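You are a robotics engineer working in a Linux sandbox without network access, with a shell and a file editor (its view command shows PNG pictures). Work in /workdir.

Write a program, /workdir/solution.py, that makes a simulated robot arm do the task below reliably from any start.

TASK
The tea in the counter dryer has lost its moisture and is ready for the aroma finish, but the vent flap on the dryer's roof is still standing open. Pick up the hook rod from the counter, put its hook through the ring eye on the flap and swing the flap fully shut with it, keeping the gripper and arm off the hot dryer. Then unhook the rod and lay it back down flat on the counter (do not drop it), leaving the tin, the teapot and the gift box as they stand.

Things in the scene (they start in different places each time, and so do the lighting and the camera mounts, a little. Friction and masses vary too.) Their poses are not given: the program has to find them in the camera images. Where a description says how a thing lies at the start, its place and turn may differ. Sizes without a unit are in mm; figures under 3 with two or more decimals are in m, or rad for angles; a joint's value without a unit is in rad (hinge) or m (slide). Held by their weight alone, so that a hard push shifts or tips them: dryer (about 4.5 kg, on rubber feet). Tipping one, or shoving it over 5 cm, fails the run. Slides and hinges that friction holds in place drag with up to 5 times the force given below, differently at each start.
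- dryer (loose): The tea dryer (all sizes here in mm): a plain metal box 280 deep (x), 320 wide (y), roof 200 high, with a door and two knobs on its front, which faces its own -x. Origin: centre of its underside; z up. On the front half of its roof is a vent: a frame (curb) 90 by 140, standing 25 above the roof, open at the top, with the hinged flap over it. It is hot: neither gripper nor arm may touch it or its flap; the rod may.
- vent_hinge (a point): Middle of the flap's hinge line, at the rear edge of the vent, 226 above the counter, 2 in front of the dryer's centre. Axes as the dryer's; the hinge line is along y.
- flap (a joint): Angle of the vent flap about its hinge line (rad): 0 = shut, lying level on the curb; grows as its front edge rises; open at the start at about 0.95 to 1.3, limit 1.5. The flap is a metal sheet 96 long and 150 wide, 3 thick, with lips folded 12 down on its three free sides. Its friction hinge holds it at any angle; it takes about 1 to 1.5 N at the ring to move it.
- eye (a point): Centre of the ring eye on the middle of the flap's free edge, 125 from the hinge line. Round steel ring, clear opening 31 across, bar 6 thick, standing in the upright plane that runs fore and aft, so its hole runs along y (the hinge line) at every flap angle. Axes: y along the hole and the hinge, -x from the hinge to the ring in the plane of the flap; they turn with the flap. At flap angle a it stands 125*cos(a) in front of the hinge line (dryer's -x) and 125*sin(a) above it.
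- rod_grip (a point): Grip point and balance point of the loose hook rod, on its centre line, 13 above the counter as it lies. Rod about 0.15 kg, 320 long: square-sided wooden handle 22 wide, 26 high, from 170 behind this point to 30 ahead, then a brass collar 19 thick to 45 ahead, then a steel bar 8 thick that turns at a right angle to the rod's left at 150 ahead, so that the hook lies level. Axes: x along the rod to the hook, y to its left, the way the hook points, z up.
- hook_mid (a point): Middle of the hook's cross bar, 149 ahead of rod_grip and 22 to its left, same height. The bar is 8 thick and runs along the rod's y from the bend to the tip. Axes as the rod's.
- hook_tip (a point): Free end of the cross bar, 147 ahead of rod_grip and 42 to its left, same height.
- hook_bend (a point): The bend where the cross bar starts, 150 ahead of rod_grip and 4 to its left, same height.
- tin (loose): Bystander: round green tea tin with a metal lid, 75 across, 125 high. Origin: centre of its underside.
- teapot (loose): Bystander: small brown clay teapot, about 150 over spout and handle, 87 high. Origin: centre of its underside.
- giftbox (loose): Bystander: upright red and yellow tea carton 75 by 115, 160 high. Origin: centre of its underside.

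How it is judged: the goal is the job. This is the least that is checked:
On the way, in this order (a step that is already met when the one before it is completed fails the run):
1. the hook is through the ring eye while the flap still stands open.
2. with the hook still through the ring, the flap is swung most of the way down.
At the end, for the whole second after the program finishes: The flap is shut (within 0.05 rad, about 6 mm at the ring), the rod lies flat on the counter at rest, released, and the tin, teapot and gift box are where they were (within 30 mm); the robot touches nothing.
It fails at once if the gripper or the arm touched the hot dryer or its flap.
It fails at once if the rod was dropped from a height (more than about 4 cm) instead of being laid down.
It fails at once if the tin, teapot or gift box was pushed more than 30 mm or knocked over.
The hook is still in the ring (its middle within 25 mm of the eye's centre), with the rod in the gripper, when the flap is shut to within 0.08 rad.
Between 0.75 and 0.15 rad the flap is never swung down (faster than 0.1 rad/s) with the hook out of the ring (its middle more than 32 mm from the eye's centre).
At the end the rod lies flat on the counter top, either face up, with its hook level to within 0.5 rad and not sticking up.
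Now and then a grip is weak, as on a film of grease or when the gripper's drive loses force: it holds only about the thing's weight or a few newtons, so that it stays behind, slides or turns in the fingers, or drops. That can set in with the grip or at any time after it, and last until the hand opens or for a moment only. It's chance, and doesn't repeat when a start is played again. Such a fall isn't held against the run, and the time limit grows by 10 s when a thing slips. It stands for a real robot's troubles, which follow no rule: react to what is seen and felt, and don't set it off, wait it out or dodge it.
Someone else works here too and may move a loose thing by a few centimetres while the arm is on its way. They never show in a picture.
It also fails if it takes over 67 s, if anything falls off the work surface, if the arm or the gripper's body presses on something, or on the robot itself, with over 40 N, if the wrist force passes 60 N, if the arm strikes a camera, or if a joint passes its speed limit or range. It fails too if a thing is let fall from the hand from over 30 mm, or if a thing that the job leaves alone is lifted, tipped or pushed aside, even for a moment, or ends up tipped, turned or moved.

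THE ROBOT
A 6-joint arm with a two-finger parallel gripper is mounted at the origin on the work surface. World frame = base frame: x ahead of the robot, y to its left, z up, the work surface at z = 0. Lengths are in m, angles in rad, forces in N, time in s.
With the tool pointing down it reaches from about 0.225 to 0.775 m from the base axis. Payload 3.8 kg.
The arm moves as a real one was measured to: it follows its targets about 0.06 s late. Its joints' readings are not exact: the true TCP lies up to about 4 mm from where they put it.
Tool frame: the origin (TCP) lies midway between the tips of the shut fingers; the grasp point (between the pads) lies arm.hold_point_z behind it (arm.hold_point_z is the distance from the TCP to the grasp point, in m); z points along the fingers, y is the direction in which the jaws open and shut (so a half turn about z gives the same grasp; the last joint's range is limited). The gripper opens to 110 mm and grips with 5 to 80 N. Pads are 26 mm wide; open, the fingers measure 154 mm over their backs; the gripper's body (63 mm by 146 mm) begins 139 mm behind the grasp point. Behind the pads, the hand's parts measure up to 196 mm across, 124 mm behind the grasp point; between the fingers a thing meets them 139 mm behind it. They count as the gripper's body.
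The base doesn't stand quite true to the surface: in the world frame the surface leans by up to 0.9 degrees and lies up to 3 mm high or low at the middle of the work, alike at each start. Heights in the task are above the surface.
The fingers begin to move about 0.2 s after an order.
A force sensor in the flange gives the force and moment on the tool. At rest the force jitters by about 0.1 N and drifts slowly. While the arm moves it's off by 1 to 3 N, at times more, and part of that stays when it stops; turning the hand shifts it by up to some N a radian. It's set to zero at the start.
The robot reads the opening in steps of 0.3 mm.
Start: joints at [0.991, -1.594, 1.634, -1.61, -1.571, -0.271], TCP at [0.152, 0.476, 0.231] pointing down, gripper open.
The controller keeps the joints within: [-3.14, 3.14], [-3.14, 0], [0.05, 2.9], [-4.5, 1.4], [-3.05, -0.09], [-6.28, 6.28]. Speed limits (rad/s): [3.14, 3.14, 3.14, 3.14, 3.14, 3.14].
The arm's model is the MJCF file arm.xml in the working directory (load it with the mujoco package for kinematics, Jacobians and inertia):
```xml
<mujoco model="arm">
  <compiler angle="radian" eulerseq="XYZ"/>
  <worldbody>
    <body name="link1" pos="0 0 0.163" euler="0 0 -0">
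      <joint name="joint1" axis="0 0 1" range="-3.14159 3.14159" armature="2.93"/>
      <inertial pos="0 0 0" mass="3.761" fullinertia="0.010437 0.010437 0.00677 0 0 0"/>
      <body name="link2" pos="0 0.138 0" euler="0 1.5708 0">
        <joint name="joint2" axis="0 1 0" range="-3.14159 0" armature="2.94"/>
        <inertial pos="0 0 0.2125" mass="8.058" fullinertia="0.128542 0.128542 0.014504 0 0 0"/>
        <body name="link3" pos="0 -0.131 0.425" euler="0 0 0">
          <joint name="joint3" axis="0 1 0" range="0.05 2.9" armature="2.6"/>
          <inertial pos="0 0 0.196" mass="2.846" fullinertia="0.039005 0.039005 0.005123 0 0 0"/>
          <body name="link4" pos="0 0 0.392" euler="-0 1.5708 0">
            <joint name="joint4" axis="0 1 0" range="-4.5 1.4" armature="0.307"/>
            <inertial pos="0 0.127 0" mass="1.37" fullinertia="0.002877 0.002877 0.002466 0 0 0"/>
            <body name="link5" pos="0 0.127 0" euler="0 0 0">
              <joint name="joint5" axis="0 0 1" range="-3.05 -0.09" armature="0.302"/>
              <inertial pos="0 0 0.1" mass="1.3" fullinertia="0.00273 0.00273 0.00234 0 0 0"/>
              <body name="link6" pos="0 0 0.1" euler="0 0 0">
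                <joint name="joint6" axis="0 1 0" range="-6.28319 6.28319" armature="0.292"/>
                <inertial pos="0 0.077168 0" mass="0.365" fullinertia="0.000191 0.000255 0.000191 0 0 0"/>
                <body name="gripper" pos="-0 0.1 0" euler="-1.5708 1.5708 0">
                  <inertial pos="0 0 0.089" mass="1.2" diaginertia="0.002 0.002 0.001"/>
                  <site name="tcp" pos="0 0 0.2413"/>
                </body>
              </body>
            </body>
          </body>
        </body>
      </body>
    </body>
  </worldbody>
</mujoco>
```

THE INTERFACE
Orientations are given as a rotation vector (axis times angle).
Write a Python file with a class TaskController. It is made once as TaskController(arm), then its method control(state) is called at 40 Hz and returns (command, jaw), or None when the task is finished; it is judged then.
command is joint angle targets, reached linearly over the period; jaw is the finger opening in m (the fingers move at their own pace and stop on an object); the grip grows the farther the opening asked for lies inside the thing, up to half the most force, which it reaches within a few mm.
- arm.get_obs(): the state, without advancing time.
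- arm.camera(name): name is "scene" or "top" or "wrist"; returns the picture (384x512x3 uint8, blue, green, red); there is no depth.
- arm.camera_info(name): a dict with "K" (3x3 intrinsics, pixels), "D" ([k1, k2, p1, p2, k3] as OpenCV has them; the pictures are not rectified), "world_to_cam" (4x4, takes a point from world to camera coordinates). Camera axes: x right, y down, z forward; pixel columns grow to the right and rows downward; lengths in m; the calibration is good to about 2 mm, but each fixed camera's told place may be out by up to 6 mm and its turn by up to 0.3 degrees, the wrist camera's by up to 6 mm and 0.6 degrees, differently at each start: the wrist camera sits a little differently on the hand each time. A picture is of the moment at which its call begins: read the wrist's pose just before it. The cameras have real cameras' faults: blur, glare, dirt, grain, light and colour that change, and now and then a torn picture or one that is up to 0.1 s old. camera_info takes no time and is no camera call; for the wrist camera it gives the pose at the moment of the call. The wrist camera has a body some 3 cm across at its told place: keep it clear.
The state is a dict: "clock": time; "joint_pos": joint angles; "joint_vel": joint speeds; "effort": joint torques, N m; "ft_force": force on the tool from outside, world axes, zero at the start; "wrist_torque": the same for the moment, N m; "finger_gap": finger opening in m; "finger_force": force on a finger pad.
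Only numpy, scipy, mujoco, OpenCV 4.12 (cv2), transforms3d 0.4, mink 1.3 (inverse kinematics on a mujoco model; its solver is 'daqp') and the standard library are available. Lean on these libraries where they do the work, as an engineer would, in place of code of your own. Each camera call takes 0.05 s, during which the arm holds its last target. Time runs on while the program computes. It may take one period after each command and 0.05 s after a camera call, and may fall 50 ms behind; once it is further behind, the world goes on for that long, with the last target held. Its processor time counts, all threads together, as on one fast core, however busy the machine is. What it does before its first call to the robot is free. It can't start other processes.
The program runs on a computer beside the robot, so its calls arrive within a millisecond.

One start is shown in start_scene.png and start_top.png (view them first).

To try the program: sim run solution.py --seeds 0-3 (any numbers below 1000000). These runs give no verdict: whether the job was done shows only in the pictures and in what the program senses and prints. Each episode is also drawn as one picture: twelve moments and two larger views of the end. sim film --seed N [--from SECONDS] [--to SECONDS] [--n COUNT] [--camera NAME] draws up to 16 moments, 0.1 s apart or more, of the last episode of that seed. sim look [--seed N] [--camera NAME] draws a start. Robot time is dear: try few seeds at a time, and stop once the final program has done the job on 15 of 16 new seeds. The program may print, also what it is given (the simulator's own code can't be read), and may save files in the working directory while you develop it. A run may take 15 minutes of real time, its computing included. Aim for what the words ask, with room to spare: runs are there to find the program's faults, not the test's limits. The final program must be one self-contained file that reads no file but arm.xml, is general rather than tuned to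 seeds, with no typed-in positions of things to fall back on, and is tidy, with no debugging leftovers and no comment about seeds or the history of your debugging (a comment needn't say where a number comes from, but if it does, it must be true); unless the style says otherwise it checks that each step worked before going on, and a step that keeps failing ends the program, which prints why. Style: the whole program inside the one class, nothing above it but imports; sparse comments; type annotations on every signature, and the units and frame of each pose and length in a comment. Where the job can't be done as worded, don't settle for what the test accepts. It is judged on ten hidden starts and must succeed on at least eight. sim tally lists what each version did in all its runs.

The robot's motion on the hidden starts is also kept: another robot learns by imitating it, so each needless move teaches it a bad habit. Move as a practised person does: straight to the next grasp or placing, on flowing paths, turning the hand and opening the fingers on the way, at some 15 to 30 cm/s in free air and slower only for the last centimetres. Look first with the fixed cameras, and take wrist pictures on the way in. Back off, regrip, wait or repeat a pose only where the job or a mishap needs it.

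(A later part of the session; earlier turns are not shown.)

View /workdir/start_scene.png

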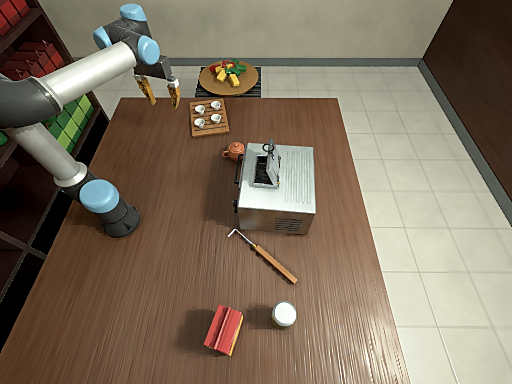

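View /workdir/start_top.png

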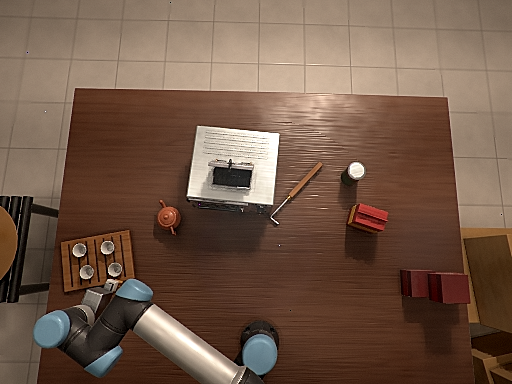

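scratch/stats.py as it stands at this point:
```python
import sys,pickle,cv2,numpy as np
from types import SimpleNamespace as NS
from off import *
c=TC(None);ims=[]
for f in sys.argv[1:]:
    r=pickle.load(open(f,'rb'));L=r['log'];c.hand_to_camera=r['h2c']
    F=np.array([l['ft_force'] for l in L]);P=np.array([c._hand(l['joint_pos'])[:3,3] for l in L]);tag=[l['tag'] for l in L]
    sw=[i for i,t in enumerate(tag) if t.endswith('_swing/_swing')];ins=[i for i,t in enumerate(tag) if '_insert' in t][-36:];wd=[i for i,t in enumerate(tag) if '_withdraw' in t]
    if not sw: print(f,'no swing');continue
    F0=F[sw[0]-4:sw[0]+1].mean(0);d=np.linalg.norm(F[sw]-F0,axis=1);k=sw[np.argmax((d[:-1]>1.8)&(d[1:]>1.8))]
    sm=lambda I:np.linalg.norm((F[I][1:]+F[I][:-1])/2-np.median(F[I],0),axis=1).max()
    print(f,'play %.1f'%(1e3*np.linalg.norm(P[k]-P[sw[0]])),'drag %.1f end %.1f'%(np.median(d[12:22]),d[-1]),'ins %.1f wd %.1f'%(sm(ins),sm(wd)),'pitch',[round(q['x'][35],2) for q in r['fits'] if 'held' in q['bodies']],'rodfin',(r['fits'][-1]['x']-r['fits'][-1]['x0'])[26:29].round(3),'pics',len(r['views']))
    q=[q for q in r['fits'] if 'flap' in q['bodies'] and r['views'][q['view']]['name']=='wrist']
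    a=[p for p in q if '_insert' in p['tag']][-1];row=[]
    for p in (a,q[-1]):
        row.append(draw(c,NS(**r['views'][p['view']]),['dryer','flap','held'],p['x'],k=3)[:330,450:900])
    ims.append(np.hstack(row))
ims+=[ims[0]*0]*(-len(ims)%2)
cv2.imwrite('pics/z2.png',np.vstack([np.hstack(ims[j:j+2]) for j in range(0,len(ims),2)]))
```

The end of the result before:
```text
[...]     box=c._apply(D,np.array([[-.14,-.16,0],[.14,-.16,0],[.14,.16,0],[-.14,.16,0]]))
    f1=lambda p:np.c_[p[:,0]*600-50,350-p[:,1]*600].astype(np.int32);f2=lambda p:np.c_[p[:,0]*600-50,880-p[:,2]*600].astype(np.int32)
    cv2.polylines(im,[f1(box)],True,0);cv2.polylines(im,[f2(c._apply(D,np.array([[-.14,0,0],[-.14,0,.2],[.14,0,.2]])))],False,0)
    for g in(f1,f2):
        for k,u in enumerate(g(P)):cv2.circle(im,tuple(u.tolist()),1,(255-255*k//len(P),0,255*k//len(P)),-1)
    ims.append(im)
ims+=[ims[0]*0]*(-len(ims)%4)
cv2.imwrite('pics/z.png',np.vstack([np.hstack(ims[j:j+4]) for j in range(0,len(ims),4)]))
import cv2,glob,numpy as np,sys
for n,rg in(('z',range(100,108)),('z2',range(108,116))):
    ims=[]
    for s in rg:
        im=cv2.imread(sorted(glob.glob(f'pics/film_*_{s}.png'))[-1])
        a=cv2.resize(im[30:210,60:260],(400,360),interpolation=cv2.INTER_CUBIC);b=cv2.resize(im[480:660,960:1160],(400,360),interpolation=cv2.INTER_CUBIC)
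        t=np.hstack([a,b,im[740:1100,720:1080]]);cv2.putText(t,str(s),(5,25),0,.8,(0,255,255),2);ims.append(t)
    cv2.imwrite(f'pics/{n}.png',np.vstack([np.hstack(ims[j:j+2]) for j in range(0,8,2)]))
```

```bash
cd /workdir && PYTHONPATH=scratch:. python scratch/paths.py data/r_*.pkl scratch/data/r_*.pkl 2>&1 | tail -32; PYTHONPATH=scratch:. python - <<'E'
import glob,pickle,os
for f in sorted(glob.glob('scratch/data/r_*.pkl'),key=os.path.getmtime):print(f,round(pickle.load(open(f,'rb'))['log'][-1]['clock'],1),int(os.path.getmtime(f))%100000)
for f in sorted(glob.glob('pics/film_*'),key=os.path.getmtime)[23:47]:print(f,int(os.path.getmtime(f))%100000)
E
```

```text
Traceback (most recent call last):
  File "/workdir/scratch/paths.py", line 1, in <module>
    import sys,pickle,cv2,numpy as np,mujoco
ModuleNotFoundError: No module named 'cv2'
scratch/data/r_7891.pkl 16.5 14308
scratch/data/r_7830.pkl 18.6 14411
scratch/data/r_7421.pkl 17.7 14426
scratch/data/r_7173.pkl 17.1 14426
scratch/data/r_6924.pkl 17.9 14426
scratch/data/r_7491.pkl 16.4 14582
scratch/data/r_7059.pkl 16.2 14582
scratch/data/r_7256.pkl 17.2 14583
scratch/data/r_7738.pkl 16.6 14583
scratch/data/r_7475.pkl 15.5 14592
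scratch/data/r_7556.pkl 15.9 14593
scratch/data/r_7882.pkl 17.3 14595
scratch/data/r_7060.pkl 26.2 14691
scratch/data/r_7740.pkl 28.4 14693
scratch/data/r_7559.pkl 21.6 14709
scratch/data/r_7478.pkl 33.9 14717
scratch/data/r_7417.pkl 16.1 14832
scratch/data/r_7144.pkl 16.9 14833
scratch/data/r_7263.pkl 21.4 14836
scratch/data/r_7823.pkl 16.2 14851
scratch/data/r_6895.pkl 15.9 14851
scratch/data/r_7602.pkl 16.8 14852
scratch/data/r_7509.pkl 18.4 14853
scratch/data/r_7156.pkl 18.2 14864
pics/film_47_21.png 14866
pics/film_47_22.png 14866
pics/film_47_23.png 14866
pics/film_47_24.png 14868
pics/film_55_100.png 15019
pics/film_55_101.png 15019
pics/film_55_102.png 15019
pics/film_55_103.png 15019
pics/film_55_104.png 15021
pics/film_55_105.png 15021
pics/film_55_106.png 15021
pics/film_55_107.png 15021
pics/film_63_108.png 15066
pics/film_63_109.png 15066
pics/film_63_110.png 15066
pics/film_63_111.png 15066
pics/film_63_112.png 15068
pics/film_63_113.png 15069
pics/film_63_114.png 15069
pics/film_63_115.png 15069
pics/film_64_21.png 15528
pics/film_65_14.png 15545
```

```bash
cd /workdir && PYTHONPATH=scratch:.:$PYTHONPATH python scratch/paths.py data/r_*.pkl $(ls -tr scratch/data/r_*.pkl) 2>&1 | tail -32
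```

```text
data/r_7509.pkl self 0.054 hand 3.1 rod-arm 0.177 16.6 dryer 0.026 4.7 vmax j6 1.76 at 10.1 q3max 2.41 drag 6.2
data/r_7834.pkl self 0.083 wrist 16.9 rod-arm 0.206 16.0 dryer 0.022 4.2 vmax j6 1.56 at 8.7 q3max 2.51 drag 6.6
scratch/data/r_7891.pkl self 0.073 wrist 15.7 rod-arm 0.151 13.6 dryer 0.068 12.0 vmax j6 2.29 at 13.6 q3max 2.55 drag 4.5
scratch/data/r_7830.pkl self 0.092 wrist 17.6 rod-arm 0.178 15.6 dryer 0.022 4.3 vmax j6 1.61 at 8.7 q3max 2.49 drag 6.6
scratch/data/r_7421.pkl self 0.105 wrist 14.3 rod-arm 0.058 14.5 dryer 0.023 4.3 vmax j6 2.37 at 14.5 q3max 2.46 drag 6.5
scratch/data/r_7173.pkl self 0.078 wrist 16.0 rod-arm 0.101 13.9 dryer 0.024 4.3 vmax j6 2.09 at 13.9 q3max 2.54 drag 5.3
scratch/data/r_6924.pkl self 0.062 hand 2.5 rod-arm 0.080 14.6 dryer 0.022 4.7 vmax j6 2.38 at 8.5 q3max 2.50 drag 3.3
scratch/data/r_7491.pkl self 0.055 wrist 15.4 rod-arm 0.136 13.6 dryer 0.056 3.1 vmax j6 2.23 at 13.5 q3max 2.61 drag 1.9
scratch/data/r_7059.pkl self 0.053 wrist 15.2 rod-arm 0.077 13.2 dryer 0.033 5.2 vmax j6 2.38 at 13.2 q3max 2.61 drag 1.2
scratch/data/r_7256.pkl self 0.075 hand 3.0 rod-arm 0.163 14.2 dryer 0.019 3.5 vmax j6 2.31 at 8.3 q3max 2.52 drag 3.8
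scratch/data/r_7738.pkl self 0.085 wrist 15.6 rod-arm 0.170 13.6 dryer 0.026 4.4 vmax j6 1.91 at 13.6 q3max 2.51 drag 3.6
scratch/data/r_7475.pkl self 0.037 wrist 14.4 rod-arm 0.168 12.7 dryer 0.066 11.1 vmax j4 0.93 at 5.6 q3max 2.66 drag 5.0
scratch/data/r_7556.pkl self 0.056 wrist 14.8 rod-arm 0.165 13.0 dryer 0.063 11.4 vmax j6 2.28 at 12.9 q3max 2.61 drag 5.0
scratch/data/r_7882.pkl self 0.068 wrist 16.3 rod-arm 0.185 14.7 dryer 0.023 3.5 vmax j3 0.82 at 10.8 q3max 2.57 drag 6.5
scratch/data/r_7060.pkl self 0.060 wrist 25.1 rod-arm 0.069 23.2 dryer 0.033 5.2 vmax j6 2.38 at 23.2 q3max 2.59 drag 1.7
scratch/data/r_7740.pkl self 0.030 wrist 18.2 rod-arm 0.139 19.8 dryer 0.026 4.4 vmax j6 2.29 at 25.2 q3max 2.68 drag 3.0
scratch/data/r_7559.pkl self 0.029 wrist 10.8 rod-arm 0.151 12.2 dryer 0.062 17.1 vmax j6 2.23 at 18.6 q3max 2.68 drag 5.1
scratch/data/r_7478.pkl self 0.072 hand 20.6 rod-arm 0.157 15.4 dryer 0.051 20.9 vmax j6 2.08 at 19.6 q3max 2.53 drag 2.0
scratch/data/r_7417.pkl self 0.097 wrist 12.8 rod-arm 0.142 12.9 dryer 0.046 4.2 vmax j6 2.28 at 12.9 q3max 2.47 drag 3.3
scratch/data/r_7144.pkl self 0.082 wrist 15.8 rod-arm 0.199 14.0 dryer 0.015 4.8 vmax j1 0.99 at 1.5 q3max 2.52 drag 2.0
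scratch/data/r_7263.pkl self 0.078 wrist 20.3 rod-arm 0.114 18.3 dryer 0.024 9.7 vmax j6 2.27 at 18.2 q3max 2.53 drag 4.0
scratch/data/r_7823.pkl self 0.098 wrist 13.1 rod-arm 0.159 13.2 dryer 0.067 11.8 vmax j6 2.27 at 13.1 q3max 2.47 drag 4.9
scratch/data/r_6895.pkl self 0.053 wrist 4.1 rod-arm 0.153 12.6 dryer 0.063 11.3 vmax j6 2.17 at 12.6 q3max 2.61 drag 4.3
scratch/data/r_7602.pkl self 0.074 hand 3.1 rod-arm 0.147 13.7 dryer 0.068 12.3 vmax j6 2.36 at 13.7 q3max 2.53 drag 6.4
scratch/data/r_7509.pkl self 0.054 hand 3.1 rod-arm 0.188 15.5 dryer 0.027 4.7 vmax j6 2.16 at 9.0 q3max 2.55 drag 5.2
scratch/data/r_7156.pkl self 0.062 wrist 3.0 rod-arm 0.132 15.1 dryer 0.020 4.8 vmax j6 2.27 at 15.0 q3max 2.58 drag 3.2
```

```bash
cd /workdir && printf '    def _plan_swing(s):\n        s.shut_pitch=-0.04\n' > scratch/flat.txt && python scratch/mk.py scratch/flat.txt && sim run dbg.py --seeds 14 && PYTHONPATH=scratch:.:$PYTHONPATH python scratch/stats.py data/r_7834.pkl data/r_7509.pkl
```

```text
seed 14: ran (19.51 s, 0.16 s of it while the program computed)
  peaks (forces smoothed over 0.04 s; joint_speed as a share of its limit): {'wrist_N': 9.98, 'joint_speed': 0.5}
  printed:
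    Done: the flap is shut and the rod lies on the counter.
    data/r_7834.pkl flap0 1.23 end -0.010 
seed 14 drawn, picture: /workdir/pics/film_66_14.png
1 run
data/r_7834.pkl play 12.6 drag 6.2 end 6.9 ins 1.2 wd 1.2 pitch [np.float64(0.4), np.float64(0.39), np.float64(0.35)] rodfin [-0.     0.001 -0.007] pics 15
data/r_7509.pkl play 7.9 drag 6.0 end 12.7 ins 0.6 wd 1.0 pitch [np.float64(0.28), np.float64(0.27), np.float64(0.22), np.float64(0.15)] rodfin [-0.001  0.001 -0.036] pics 15
```

View /workdir/pics/z2.png

```bash
cd /workdir && PYTHONPATH=scratch:.:$PYTHONPATH python - <<'E'
import pickle,numpy as np
np.set_printoptions(precision=3,suppress=True,linewidth=200)
for f in ('data/r_7834.pkl','scratch/data/r_7830.pkl','data/r_7509.pkl'):
    r=pickle.load(open(f,'rb'));L=r['log'];print(f)
    S=[l for l in L if '_swing' in l['tag']];F0=np.array(S[0]['ft_force'])
    for l in S[::4]:print(round(l['clock'],2),l['tag'][-12:],l['cmd'][[0,2,5]],np.array(l['ft_force'])-F0,round(l['finger_force'],1))
    print([(round(q['t'],1),q['x'][30:36]) for q in r['fits'] if 'held' in q['bodies']])
E
```

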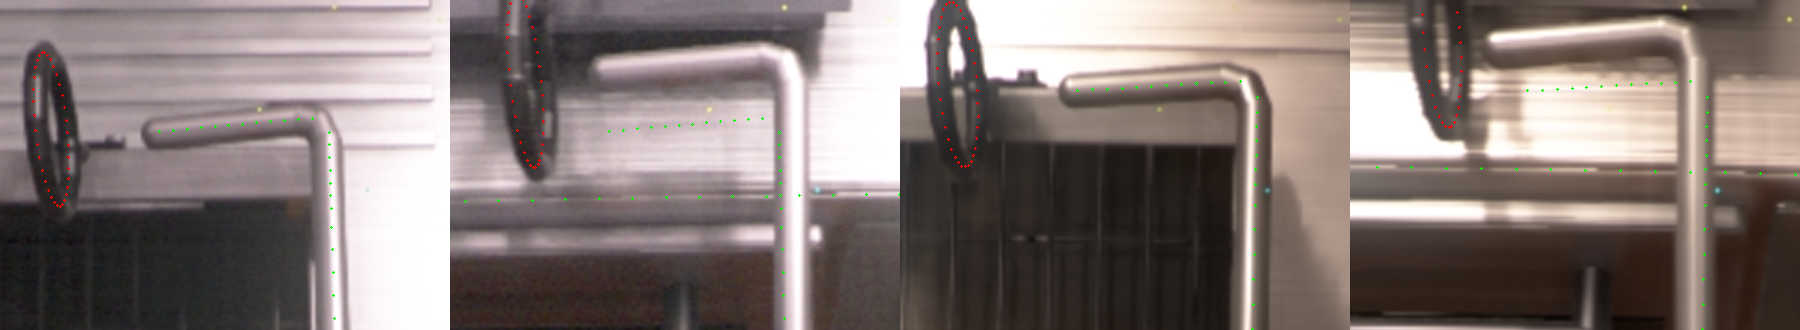

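```text
data/r_7834.pkl
10.98 swing/_swing [ 0.618  0.345 -0.273] [0. 0. 0.] 39.5
11.08 swing/_swing [ 0.614  0.344 -0.273] [ 0.65  -0.356  0.513] 39.5
11.18 swing/_swing [ 0.607  0.341 -0.273] [ 0.512 -0.629  0.769] 39.5
11.28 swing/_swing [ 0.597  0.336 -0.278] [4.456 0.325 2.276] 39.4
11.38 swing/_swing [ 0.587  0.328 -0.29 ] [5.426 1.352 2.807] 39.5
11.48 swing/_swing [ 0.577  0.319 -0.302] [5.488 1.012 2.712] 39.4
11.58 swing/_swing [ 0.568  0.31  -0.314] [5.95  1.853 2.562] 39.5
11.68 swing/_swing [ 0.56   0.299 -0.326] [5.593 1.238 3.56 ] 39.5
11.83 swing/_swing [ 0.555  0.291 -0.335] [6.118 1.325 4.848] 39.5
11.93 swing/_swing [ 0.548  0.28  -0.347] [4.973 1.643 3.828] 39.5
12.03 swing/_swing [ 0.542  0.268 -0.359] [3.785 0.936 4.399] 39.6
12.13 swing/_swing [ 0.538  0.255 -0.371] [3.329 0.805 4.08 ] 39.6
12.23 swing/_swing [ 0.534  0.242 -0.383] [4.54  1.97  4.376] 39.7
12.33 swing/_swing [ 0.531  0.229 -0.395] [3.546 1.048 5.108] 39.7
12.43 swing/_swing [ 0.528  0.215 -0.407] [4.126 0.966 4.811] 39.8
12.53 swing/_swing [ 0.527  0.205 -0.413] [3.594 0.177 4.556] 39.8
12.63 swing/_swing [ 0.527  0.198 -0.413] [3.389 1.09  5.367] 39.8
12.73 swing/_swing [ 0.527  0.192 -0.413] [3.445 1.638 5.081] 39.9
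12.83 swing/_swing [ 0.526  0.187 -0.413] [3.766 1.081 5.658] 39.9
12.93 swing/_swing [ 0.526  0.183 -0.413] [3.977 1.446 5.562] 39.9
13.03 swing/_swing [ 0.526  0.178 -0.413] [3.803 1.222 5.603] 39.9
13.13 swing/_swing [ 0.527  0.173 -0.413] [4.085 1.211 5.818] 39.9
13.23 swing/_swing [ 0.527  0.168 -0.413] [3.846 1.222 5.64 ] 40.0
13.38 travel/_step [ 0.527  0.166 -0.413] [3.222 1.338 4.987] 40.0
13.48 travel/_step [ 0.529  0.167 -0.413] [0.423 0.379 4.428] 40.0
13.58 travel/_step [ 0.532  0.169 -0.413] [-0.663 -0.704  2.268] 40.0
13.68 travel/_step [ 0.535  0.174 -0.413] [-0.024 -0.746  0.948] 40.0
13.78 travel/_step [ 0.535  0.18  -0.413] [-0.176 -0.296  0.122] 40.0
[(7.5, array([-0.009, -0.   ,  0.012,  0.011,  0.011,  0.397])), (9.1, array([-0.009,  0.   ,  0.012,  0.018,  0.019,  0.39 ])), (15.6, array([-0.007,  0.   ,  0.012,  0.012,  0.015,  0.347]))]
scratch/data/r_7830.pkl
11.03 swing/_swing [ 0.618  0.345 -0.251] [0. 0. 0.] 39.8
11.13 swing/_swing [ 0.614  0.344 -0.251] [0.405 0.108 0.962] 39.8
11.23 swing/_swing [ 0.607  0.341 -0.251] [0.863 0.259 0.406] 39.8
11.33 swing/_swing [ 0.597  0.335 -0.262] [3.983 1.012 3.413] 39.8
11.43 swing/_swing [ 0.587  0.326 -0.286] [5.606 2.086 3.131] 39.8
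11.53 swing/_swing [ 0.578  0.316 -0.311] [4.948 0.892 3.279] 39.8
11.63 swing/_swing [ 0.57   0.305 -0.335] [6.156 1.588 3.539] 39.8
11.73 swing/_swing [ 0.562  0.294 -0.36 ] [4.937 1.015 3.903] 39.8
11.88 swing/_swing [ 0.556  0.281 -0.384] [7.206 2.358 6.575] 39.8
11.98 swing/_swing [ 0.549  0.269 -0.409] [4.135 0.67  4.569] 39.8
12.08 swing/_swing [ 0.544  0.256 -0.434] [3.918 0.777 4.896] 39.9
12.18 swing/_swing [ 0.54   0.242 -0.458] [3.756 1.037 4.676] 39.9
12.28 swing/_swing [ 0.537  0.228 -0.483] [3.96  1.081 5.771] 39.9
12.38 swing/_swing [ 0.534  0.213 -0.507] [3.084 1.317 5.245] 39.9
12.48 swing/_swing [ 0.533  0.2   -0.53 ] [2.801 0.706 5.113] 39.9
12.58 swing/_swing [ 0.533  0.189 -0.548] [3.417 0.492 5.539] 39.9
12.68 swing/_swing [ 0.532  0.182 -0.551] [3.781 0.723 4.954] 39.9
12.78 swing/_swing [ 0.532  0.177 -0.551] [4.096 1.84  6.497] 39.9
12.88 swing/_swing [ 0.531  0.172 -0.551] [4.67  1.592 5.739] 39.9
12.98 swing/_swing [ 0.53   0.168 -0.551] [4.254 1.771 6.807] 39.9
13.08 swing/_swing [ 0.529  0.164 -0.551] [4.022 1.474 5.872] 39.9
13.18 swing/_swing [ 0.529  0.16  -0.551] [4.672 1.863 6.639] 39.9
13.28 swing/_swing [ 0.529  0.156 -0.551] [8.442 2.603 8.787] 39.9
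13.43 travel/_step [ 0.529  0.156 -0.551] [9.97  3.801 9.182] 40.0
13.53 travel/_step [ 0.532  0.158 -0.551] [3.06  1.587 6.764] 40.0
13.63 travel/_step [ 0.536  0.161 -0.551] [-0.073 -0.112  3.126] 40.0
13.73 travel/_step [ 0.538  0.167 -0.551] [ 0.121 -0.418  1.083] 40.0
[(7.4, array([-0.009,  0.   ,  0.011,  0.005,  0.011,  0.373])), (9.1, array([-0.008,  0.   ,  0.011,  0.007,  0.014,  0.367])), (10.0, array([-0.009,  0.   ,  0.011,  0.011,  0.016,  0.362])), (11.8, array([-0.008,  0.   ,  0.011,  0.01 ,  0.02 ,  0.321])), (13.3, array([-0.009,  0.   ,  0.011,  0.005,  0.009,  0.385])), (16.0, array([-0.008,  0.   ,  0.011,  0.009,  0.019,  0.318])), (16.0, array([-0.009,  0.   ,  0.011,  0.009,  0.015,  0.285]))]
data/r_7509.pkl
12.38 swing/_swing [ 0.565  0.345 -0.161] [0. 0. 0.] 39.6
12.48 swing/_swing [ 0.561  0.344 -0.161] [ 0.936 -0.612  0.46 ] 39.6
12.58 swing/_swing [ 0.554  0.34  -0.165] [ 0.972 -1.257  1.341] 39.6
12.68 swing/_swing [ 0.544  0.331 -0.19 ] [ 6.28  -0.882  3.218] 39.5
12.78 swing/_swing [ 0.535  0.32  -0.216] [ 5.118 -0.622  2.913] 39.5
12.88 swing/_swing [ 0.526  0.309 -0.242] [ 4.837 -1.945  3.068] 39.5
12.98 swing/_swing [ 0.518  0.297 -0.268] [ 4.902 -1.681  3.482] 39.5
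13.08 swing/_swing [ 0.511  0.284 -0.294] [ 4.913 -0.998  4.124] 39.5
13.23 swing/_swing [ 0.507  0.275 -0.312] [ 5.437 -2.018  6.518] 39.5
13.33 swing/_swing [ 0.501  0.261 -0.338] [ 5.021 -1.827  4.494] 39.5
13.43 swing/_swing [ 0.497  0.247 -0.364] [ 4.055 -1.202  4.222] 39.5
13.53 swing/_swing [ 0.493  0.232 -0.39 ] [ 3.261 -1.936  4.608] 39.5
13.63 swing/_swing [ 0.491  0.217 -0.416] [ 3.787 -1.734  4.998] 39.6
13.73 swing/_swing [ 0.49   0.201 -0.442] [ 3.442 -1.276  5.259] 39.6
13.83 swing/_swing [ 0.49   0.189 -0.461] [ 3.46  -1.467  4.426] 39.6
13.93 swing/_swing [ 0.49   0.181 -0.461] [ 3.731 -0.952  4.389] 39.6
14.03 swing/_swing [ 0.49   0.175 -0.461] [ 4.284 -1.902  5.166] 39.7
14.13 swing/_swing [ 0.49   0.17  -0.461] [ 4.1   -1.715  6.183] 39.7
14.23 swing/_swing [ 0.489  0.166 -0.461] [ 3.94  -1.305  6.352] 39.7
14.33 swing/_swing [ 0.489  0.161 -0.461] [ 3.528 -1.877  5.54 ] 39.8
14.43 swing/_swing [ 0.489  0.156 -0.461] [ 5.577 -2.048  6.676] 39.9
14.53 travel/_step [ 0.489  0.152 -0.461] [ 9.106 -2.082  9.362] 39.9
14.68 travel/_step [ 0.49   0.153 -0.461] [ 9.221 -2.594  9.353] 39.9
14.78 travel/_step [ 0.493  0.155 -0.461] [ 2.807 -1.256  6.284] 39.9
14.88 travel/_step [ 0.496  0.16  -0.461] [ 0.44  -0.229  2.469] 40.0
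14.98 travel/_step [ 0.495  0.167 -0.461] [ 0.46  -0.938  0.307] 40.0
[(8.2, array([-0.012,  0.   ,  0.012, -0.017, -0.01 ,  0.282])), (10.5, array([-0.013,  0.   ,  0.012, -0.02 , -0.011,  0.27 ])), (16.8, array([-0.013,  0.   ,  0.013, -0.018, -0.008,  0.221])), (16.8, array([-0.012,  0.   ,  0.013, -0.013, -0.01 ,  0.145]))]
```

```bash
cd /workdir && awk 'length>120' solution.py; grep -niE 'seed|debug' solution.py; sed -n '484,585p' solution.py; sim run solution.py --seeds 200-207; sim tally | tail -2
```

```text
        return np.linalg.norm(poses[..., :2] + 0.34 * self._matrix(poses)[..., :2, 2], axis=-1) - 0.28

    def _plan_grasp(self) -> tuple[tuple[float, ...], tuple[float, ...]]:
        """Arguments of _grasp_pose for reaching round the handle and for gripping it.

        The hand leans back so that its camera sees the hook. Close to another thing it also leans
        sideways and slides the rod clear, since only a square, deep grip holds the flap's drag.
        """
        leans = [lean for lean in (0.5, 0.42, 0.34, 0.25) if self._wrist_room(self._grasp_pose(0.0, lean)) > 0.0]
        leans = leans or [0.15]
        for lean in [lean for lean in leans if lean > 0.3] or leans:
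            if self._entry_room(self._grasp_pose(0.0, lean)) > self.MARGIN:
                return (0.0, lean), (0.0, lean)

        def entry_merit(way: tuple[float, ...]) -> float:
            return min(self._entry_room(self._grasp_pose(*way)), self.MARGIN) - 0.012 * abs(way[0]) + 0.004 * way[1]

        lean = min(leans[0], 0.42)
        way_in = max(product(0.1 * np.arange(-6, 7), (lean, lean / 2, 0.0)), key=entry_merit)
        slides = np.arange(0.01, 0.12, 0.015)  # m
        slides = -np.sign(way_in[0]) * slides if way_in[0] else np.r_[slides[:4], -slides[:4]]
        ways = list(product([0.0], (lean, 0.7 * lean), slides, (0.0, 0.2, -0.2, 0.4, -0.4, 0.6, -0.6)))
        rooms = self._slide_rooms(self._grasp_pose(*way_in), np.array([self._grasp_pose(*way) for way in ways]))
        merits = np.minimum(rooms, [self.MARGIN, 0.005, 0.03]) @ [2.0, 1.0, 2.0]
        merits -= np.abs(ways) @ [0.0, -0.02, 0.04, 0.008]
        return way_in, ways[merits.argmax()]

    def _slide_rooms(self, entry: np.ndarray, seats: np.ndarray) -> np.ndarray:
        """Least room (m) on the way to each seat: for the hand, rod to dryer, rod to bystanders."""
        stages = entry + np.linspace(1.0, 0.2, 5)[:, None, None] * (seats - entry)
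        hand = self._clearance(stages.reshape(-1, 6)).reshape(len(stages), -1).min(0)
        rods = self._matrix(stages * [1, 1, 0, 1, 0, 0] + self.ROD_HEIGHT * self.UP)
        balls = self._rod_balls() - [self.GRIP_AHEAD, 0.0, 0.0, 0.0]
        gaps = self._gaps(rods.reshape(-1, 4, 4), balls).reshape(2, len(stages), -1).min(1)
        return np.c_[hand, gaps.T]

    def _plan_swing(self) -> None:
        """Has the swing end with the rod's tail low, so that it pulls downward, unless a thing stands under it."""
        for pitch in (-0.2, -0.12, -0.04):
            self.shut_pitch = pitch
            ends = [self._hook_pose(-0.2, aside) for aside in (0.0, self.STANDOFF)]
            if self._rooms(ends, holding=True)[1].min() > 0.012:
                return

    def _plan_spot(self) -> np.ndarray:
        """Hand pose for laying the rod down: near, between the robot and the dryer, and roomy."""
        bearing = np.arctan2(self.pose[1], self.pose[0])
        turns = (-1.4, -1.0, -0.6, 0.0, 0.6, 1.0, 1.4)
        spots = np.array([
            [*self._turned(bearing, [reach, aside]), 0.005, self.pose[3] + turn, 0.0, -self.gripped[5]]
            for reach, aside, turn in product((0.36, 0.4, 0.44), (-0.1, 0.0, 0.1), turns)  # m from the base
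        ])
        effort = np.linalg.norm((spots - self.pose)[:, :2], axis=1) + 0.1 * np.abs(spots[:, 3] - self.pose[3])
        cramp = np.maximum(0.07 - self._clearance(spots, holding=True), 0.0)
        cramp += np.maximum(0.015 - self._wrist_room(spots), 0.0)
        return spots[np.argmin(effort + 10.0 * cramp)]

    def _route(self, goal: np.ndarray, leave: np.ndarray, arrive: np.ndarray, holding: bool = False) -> np.ndarray:
        """A curve of hand poses to goal, setting off along leave and coming in from goal + arrive."""
        start = self.trail[-1]
        middle = (start + leave + goal + arrive) / 2
        middle[:2] *= max(1.0, 0.34 / np.linalg.norm(middle[:2]))
        room = self._rooms([start, goal], holding)[:, None]
        best, least = None, np.inf
        detours = product((0.0, 0.05, 0.12, 0.22), (0.0, 0.08, 0.18), (0.0, 0.1))  # m
        for (outward, back, rise), early in product(detours, (0.0, 0.5, -0.5)):
            via = middle + self._along_dryer(-back, 0.0, rise)
            via[3] += early * (goal[3] - start[3])
            knots = [start, start + leave + self._along_dryer(-outward, 0.0, rise / 2), via, goal + arrive, goal]
            path = BPoly(np.array(knots)[:, None], [0.0, 1.0])(np.linspace(0.0, 1.0, 49)[1:])
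            cost = np.linalg.norm(np.diff(path[:, :3], axis=0), axis=1).sum()
            cost += 0.1 * (outward + back + rise) + 0.03 * abs(early)
            if cost < least:
                ends = np.linalg.norm(path[1::3, None, :3] - [start[:3], goal[:3]], axis=-1)
                wanted = np.minimum((room + 0.1 * ends).min(-1), [[0.035], [0.045]])  # m: dryer, other things
                cramp = np.maximum(wanted - self._rooms(path[1::3], holding), 0.0)
                cost += 500.0 * np.square(cramp).sum()
                if cost < least:
                    best, least = path, cost
        return best

    def _rooms(self, poses: Sequence[np.ndarray], holding: bool) -> np.ndarray:
        """Least distances (m) from the hand, and the rod if holding, to the dryer and to other things."""
        balls = self.hand_balls
        if holding:
            rod = self._rod_balls()
            rod[:, :3] = self._apply(self._matrix(self.x[self.GRIP]), rod[:, :3])
            balls = np.vstack([balls, rod])
        return self._gaps(self._matrix(np.array(poses)), balls)

    def _clearance(self, poses: Sequence[np.ndarray], holding: bool = False) -> np.ndarray:
        return self._rooms(poses, holding).min(0)

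    def _rod_balls(self) -> np.ndarray:
        return self.rod_balls * [1, self.side, 1, 1]

    def _gaps(self, frames: np.ndarray, balls: np.ndarray) -> np.ndarray:
        """Least distances (m) from balls to the dryer and to other things, for each world frame carrying them."""
        points = (balls[:, :3] @ frames[:, :3, :3].transpose(0, 2, 1) + frames[:, None, :3, 3]).reshape(-1, 3)
        gaps = np.full((2, len(points)), np.inf)
        for body, boxes in self.boxes.items():
            local = self._apply(np.linalg.inv(self._frame(body, self.x)), points).T.copy()
seed 200: ran (16.87 s, 0.15 s of it while the program computed)
  peaks (forces smoothed over 0.04 s; joint_speed as a share of its limit): {'wrist_N': 7.44, 'joint_speed': 0.73}
  printed:
    Done: the flap is shut and the rod lies on the counter.
seed 201: ran (18.21 s, 0.18 s of it while the program computed)
  peaks (forces smoothed over 0.04 s; joint_speed as a share of its limit): {'wrist_N': 9.68, 'joint_speed': 0.64}
  printed:
    Done: the flap is shut and the rod lies on the counter.
seed 202: ran (20.02 s, 0.19 s of it while the program computed)
  peaks (forces smoothed over 0.04 s; joint_speed as a share of its limit): {'wrist_N': 14.42, 'joint_speed': 0.48}
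  printed:
    Done: the flap is shut and the rod lies on the counter.
seed 203: ran (17.67 s, 0.15 s of it while the program computed)
  peaks (forces smoothed over 0.04 s; joint_speed as a share of its limit): {'wrist_N': 10.68, 'joint_speed': 0.64}; upsets: ['rod was moved 23 mm at 2.2 s']
  printed:
    Done: the flap is shut and the rod lies on the counter.
seed 204: ran (22.03 s, 0.13 s of it while the program computed)
  peaks (forces smoothed over 0.04 s; joint_speed as a share of its limit): {'wrist_N': 7.43, 'joint_speed': 0.35}
  printed:
    Mishap at 5.8 s: the grip gave way on lifting.
    Done: the flap is shut and the rod lies on the counter.
seed 205: stopped at 5.61 s: the force at the wrist passed 60 N (5.61 s, 0.17 s of it while the program computed)
  peaks (forces smoothed over 0.04 s; joint_speed as a share of its limit): {'wrist_N': 61.9, 'joint_speed': 0.75}; upsets: ['rod was moved 21 mm at 2.6 s']
seed 206: ran (17.62 s, 0.14 s of it while the program computed)
  peaks (forces smoothed over 0.04 s; joint_speed as a share of its limit): {'wrist_N': 14.01, 'joint_speed': 0.7}; upsets: ['rod was moved 22 mm at 2.5 s']
  printed:
    Done: the flap is shut and the rod lies on the counter.
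seed 207: ran (17.2 s, 0.15 s of it while the program computed)
  peaks (forces smoothed over 0.04 s; joint_speed as a share of its limit): {'wrist_N': 6.46, 'joint_speed': 0.48}; upsets: ['rod was moved 16 mm at 1.6 s']
  printed:
    Done: the flap is shut and the rod lies on the counter.
seed 200 drawn, picture: /workdir/pics/film_74_200.png
seed 201 drawn, picture: /workdir/pics/film_74_201.png
seed 202 drawn, picture: /workdir/pics/film_74_202.png
seed 203 drawn, picture: /workdir/pics/film_74_203.png
seed 204 drawn, picture: /workdir/pics/film_74_204.png
seed 205 drawn, picture: /workdir/pics/film_74_205.png
seed 206 drawn, picture: /workdir/pics/film_74_206.png
seed 207 drawn, picture: /workdir/pics/film_74_207.png
8 run
version 12, dbg.py: 1 runs, on seeds 14; peak wrist force 10 N, highest fall 0 mm, largest shift of a thing to be left alone 0 mm
version 13, solution.py as it stands: 8 runs, on seeds 200-207; peak wrist force 62 N, highest fall 0 mm, largest shift of a thing to be left alone 0 mm
```

```bash
cd /workdir && sim film --seed 205 --from 2.2 --to 5.6 --n 16 --camera wrist; sim film --seed 205 --from 2.2 --to 5.6 --n 8 --camera scene
```

View /workdir/pics/film_74_205.png

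```text
picture: /workdir/pics/part_2_205.png
picture: /workdir/pics/part_3_205.png
```

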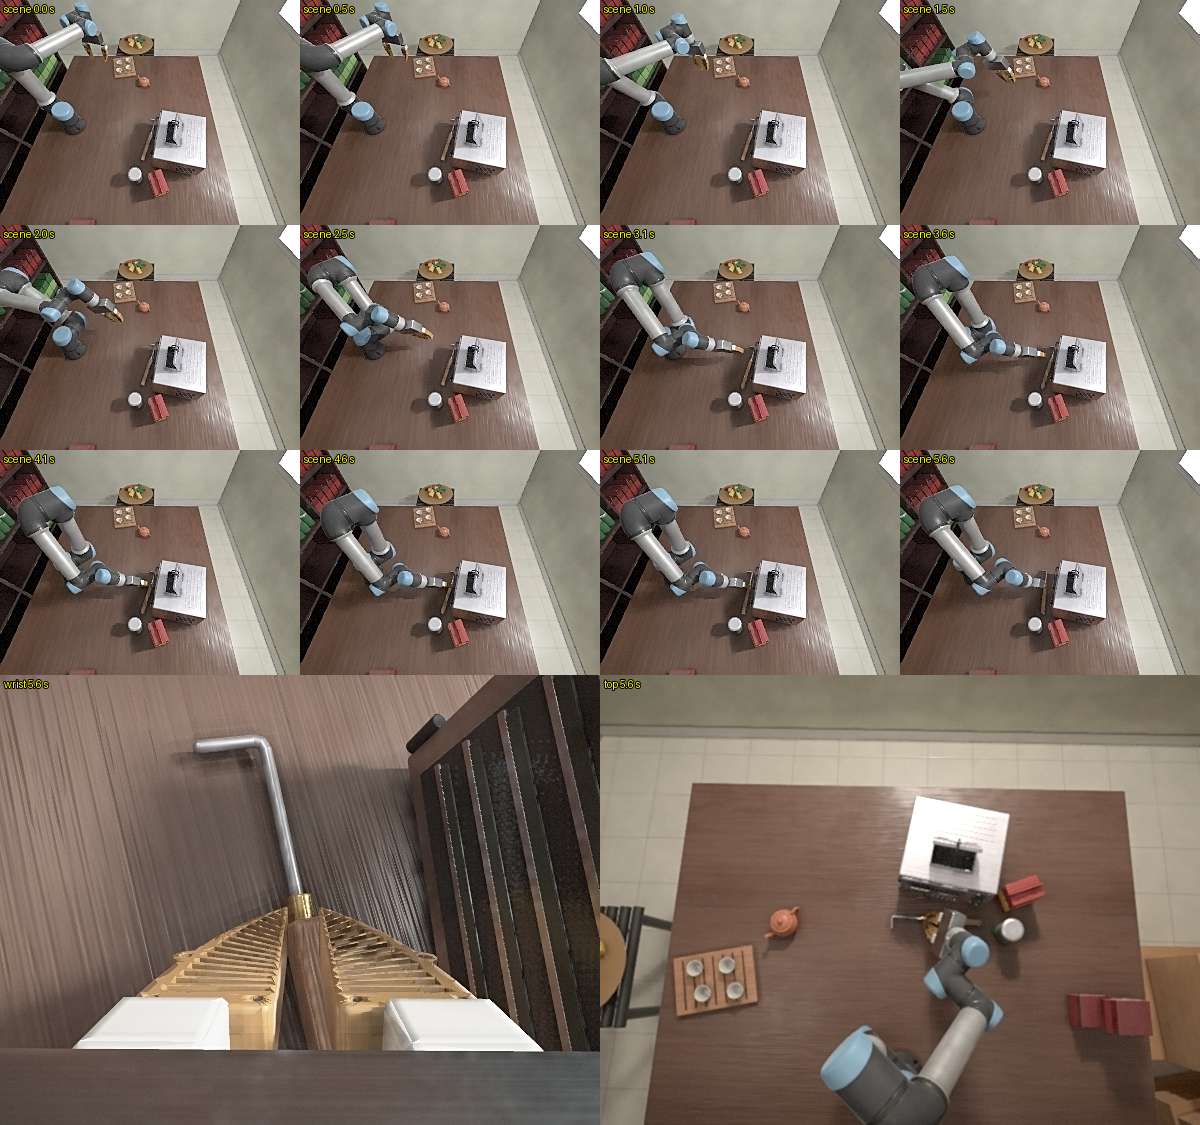

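View /workdir/pics/part_2_205.png

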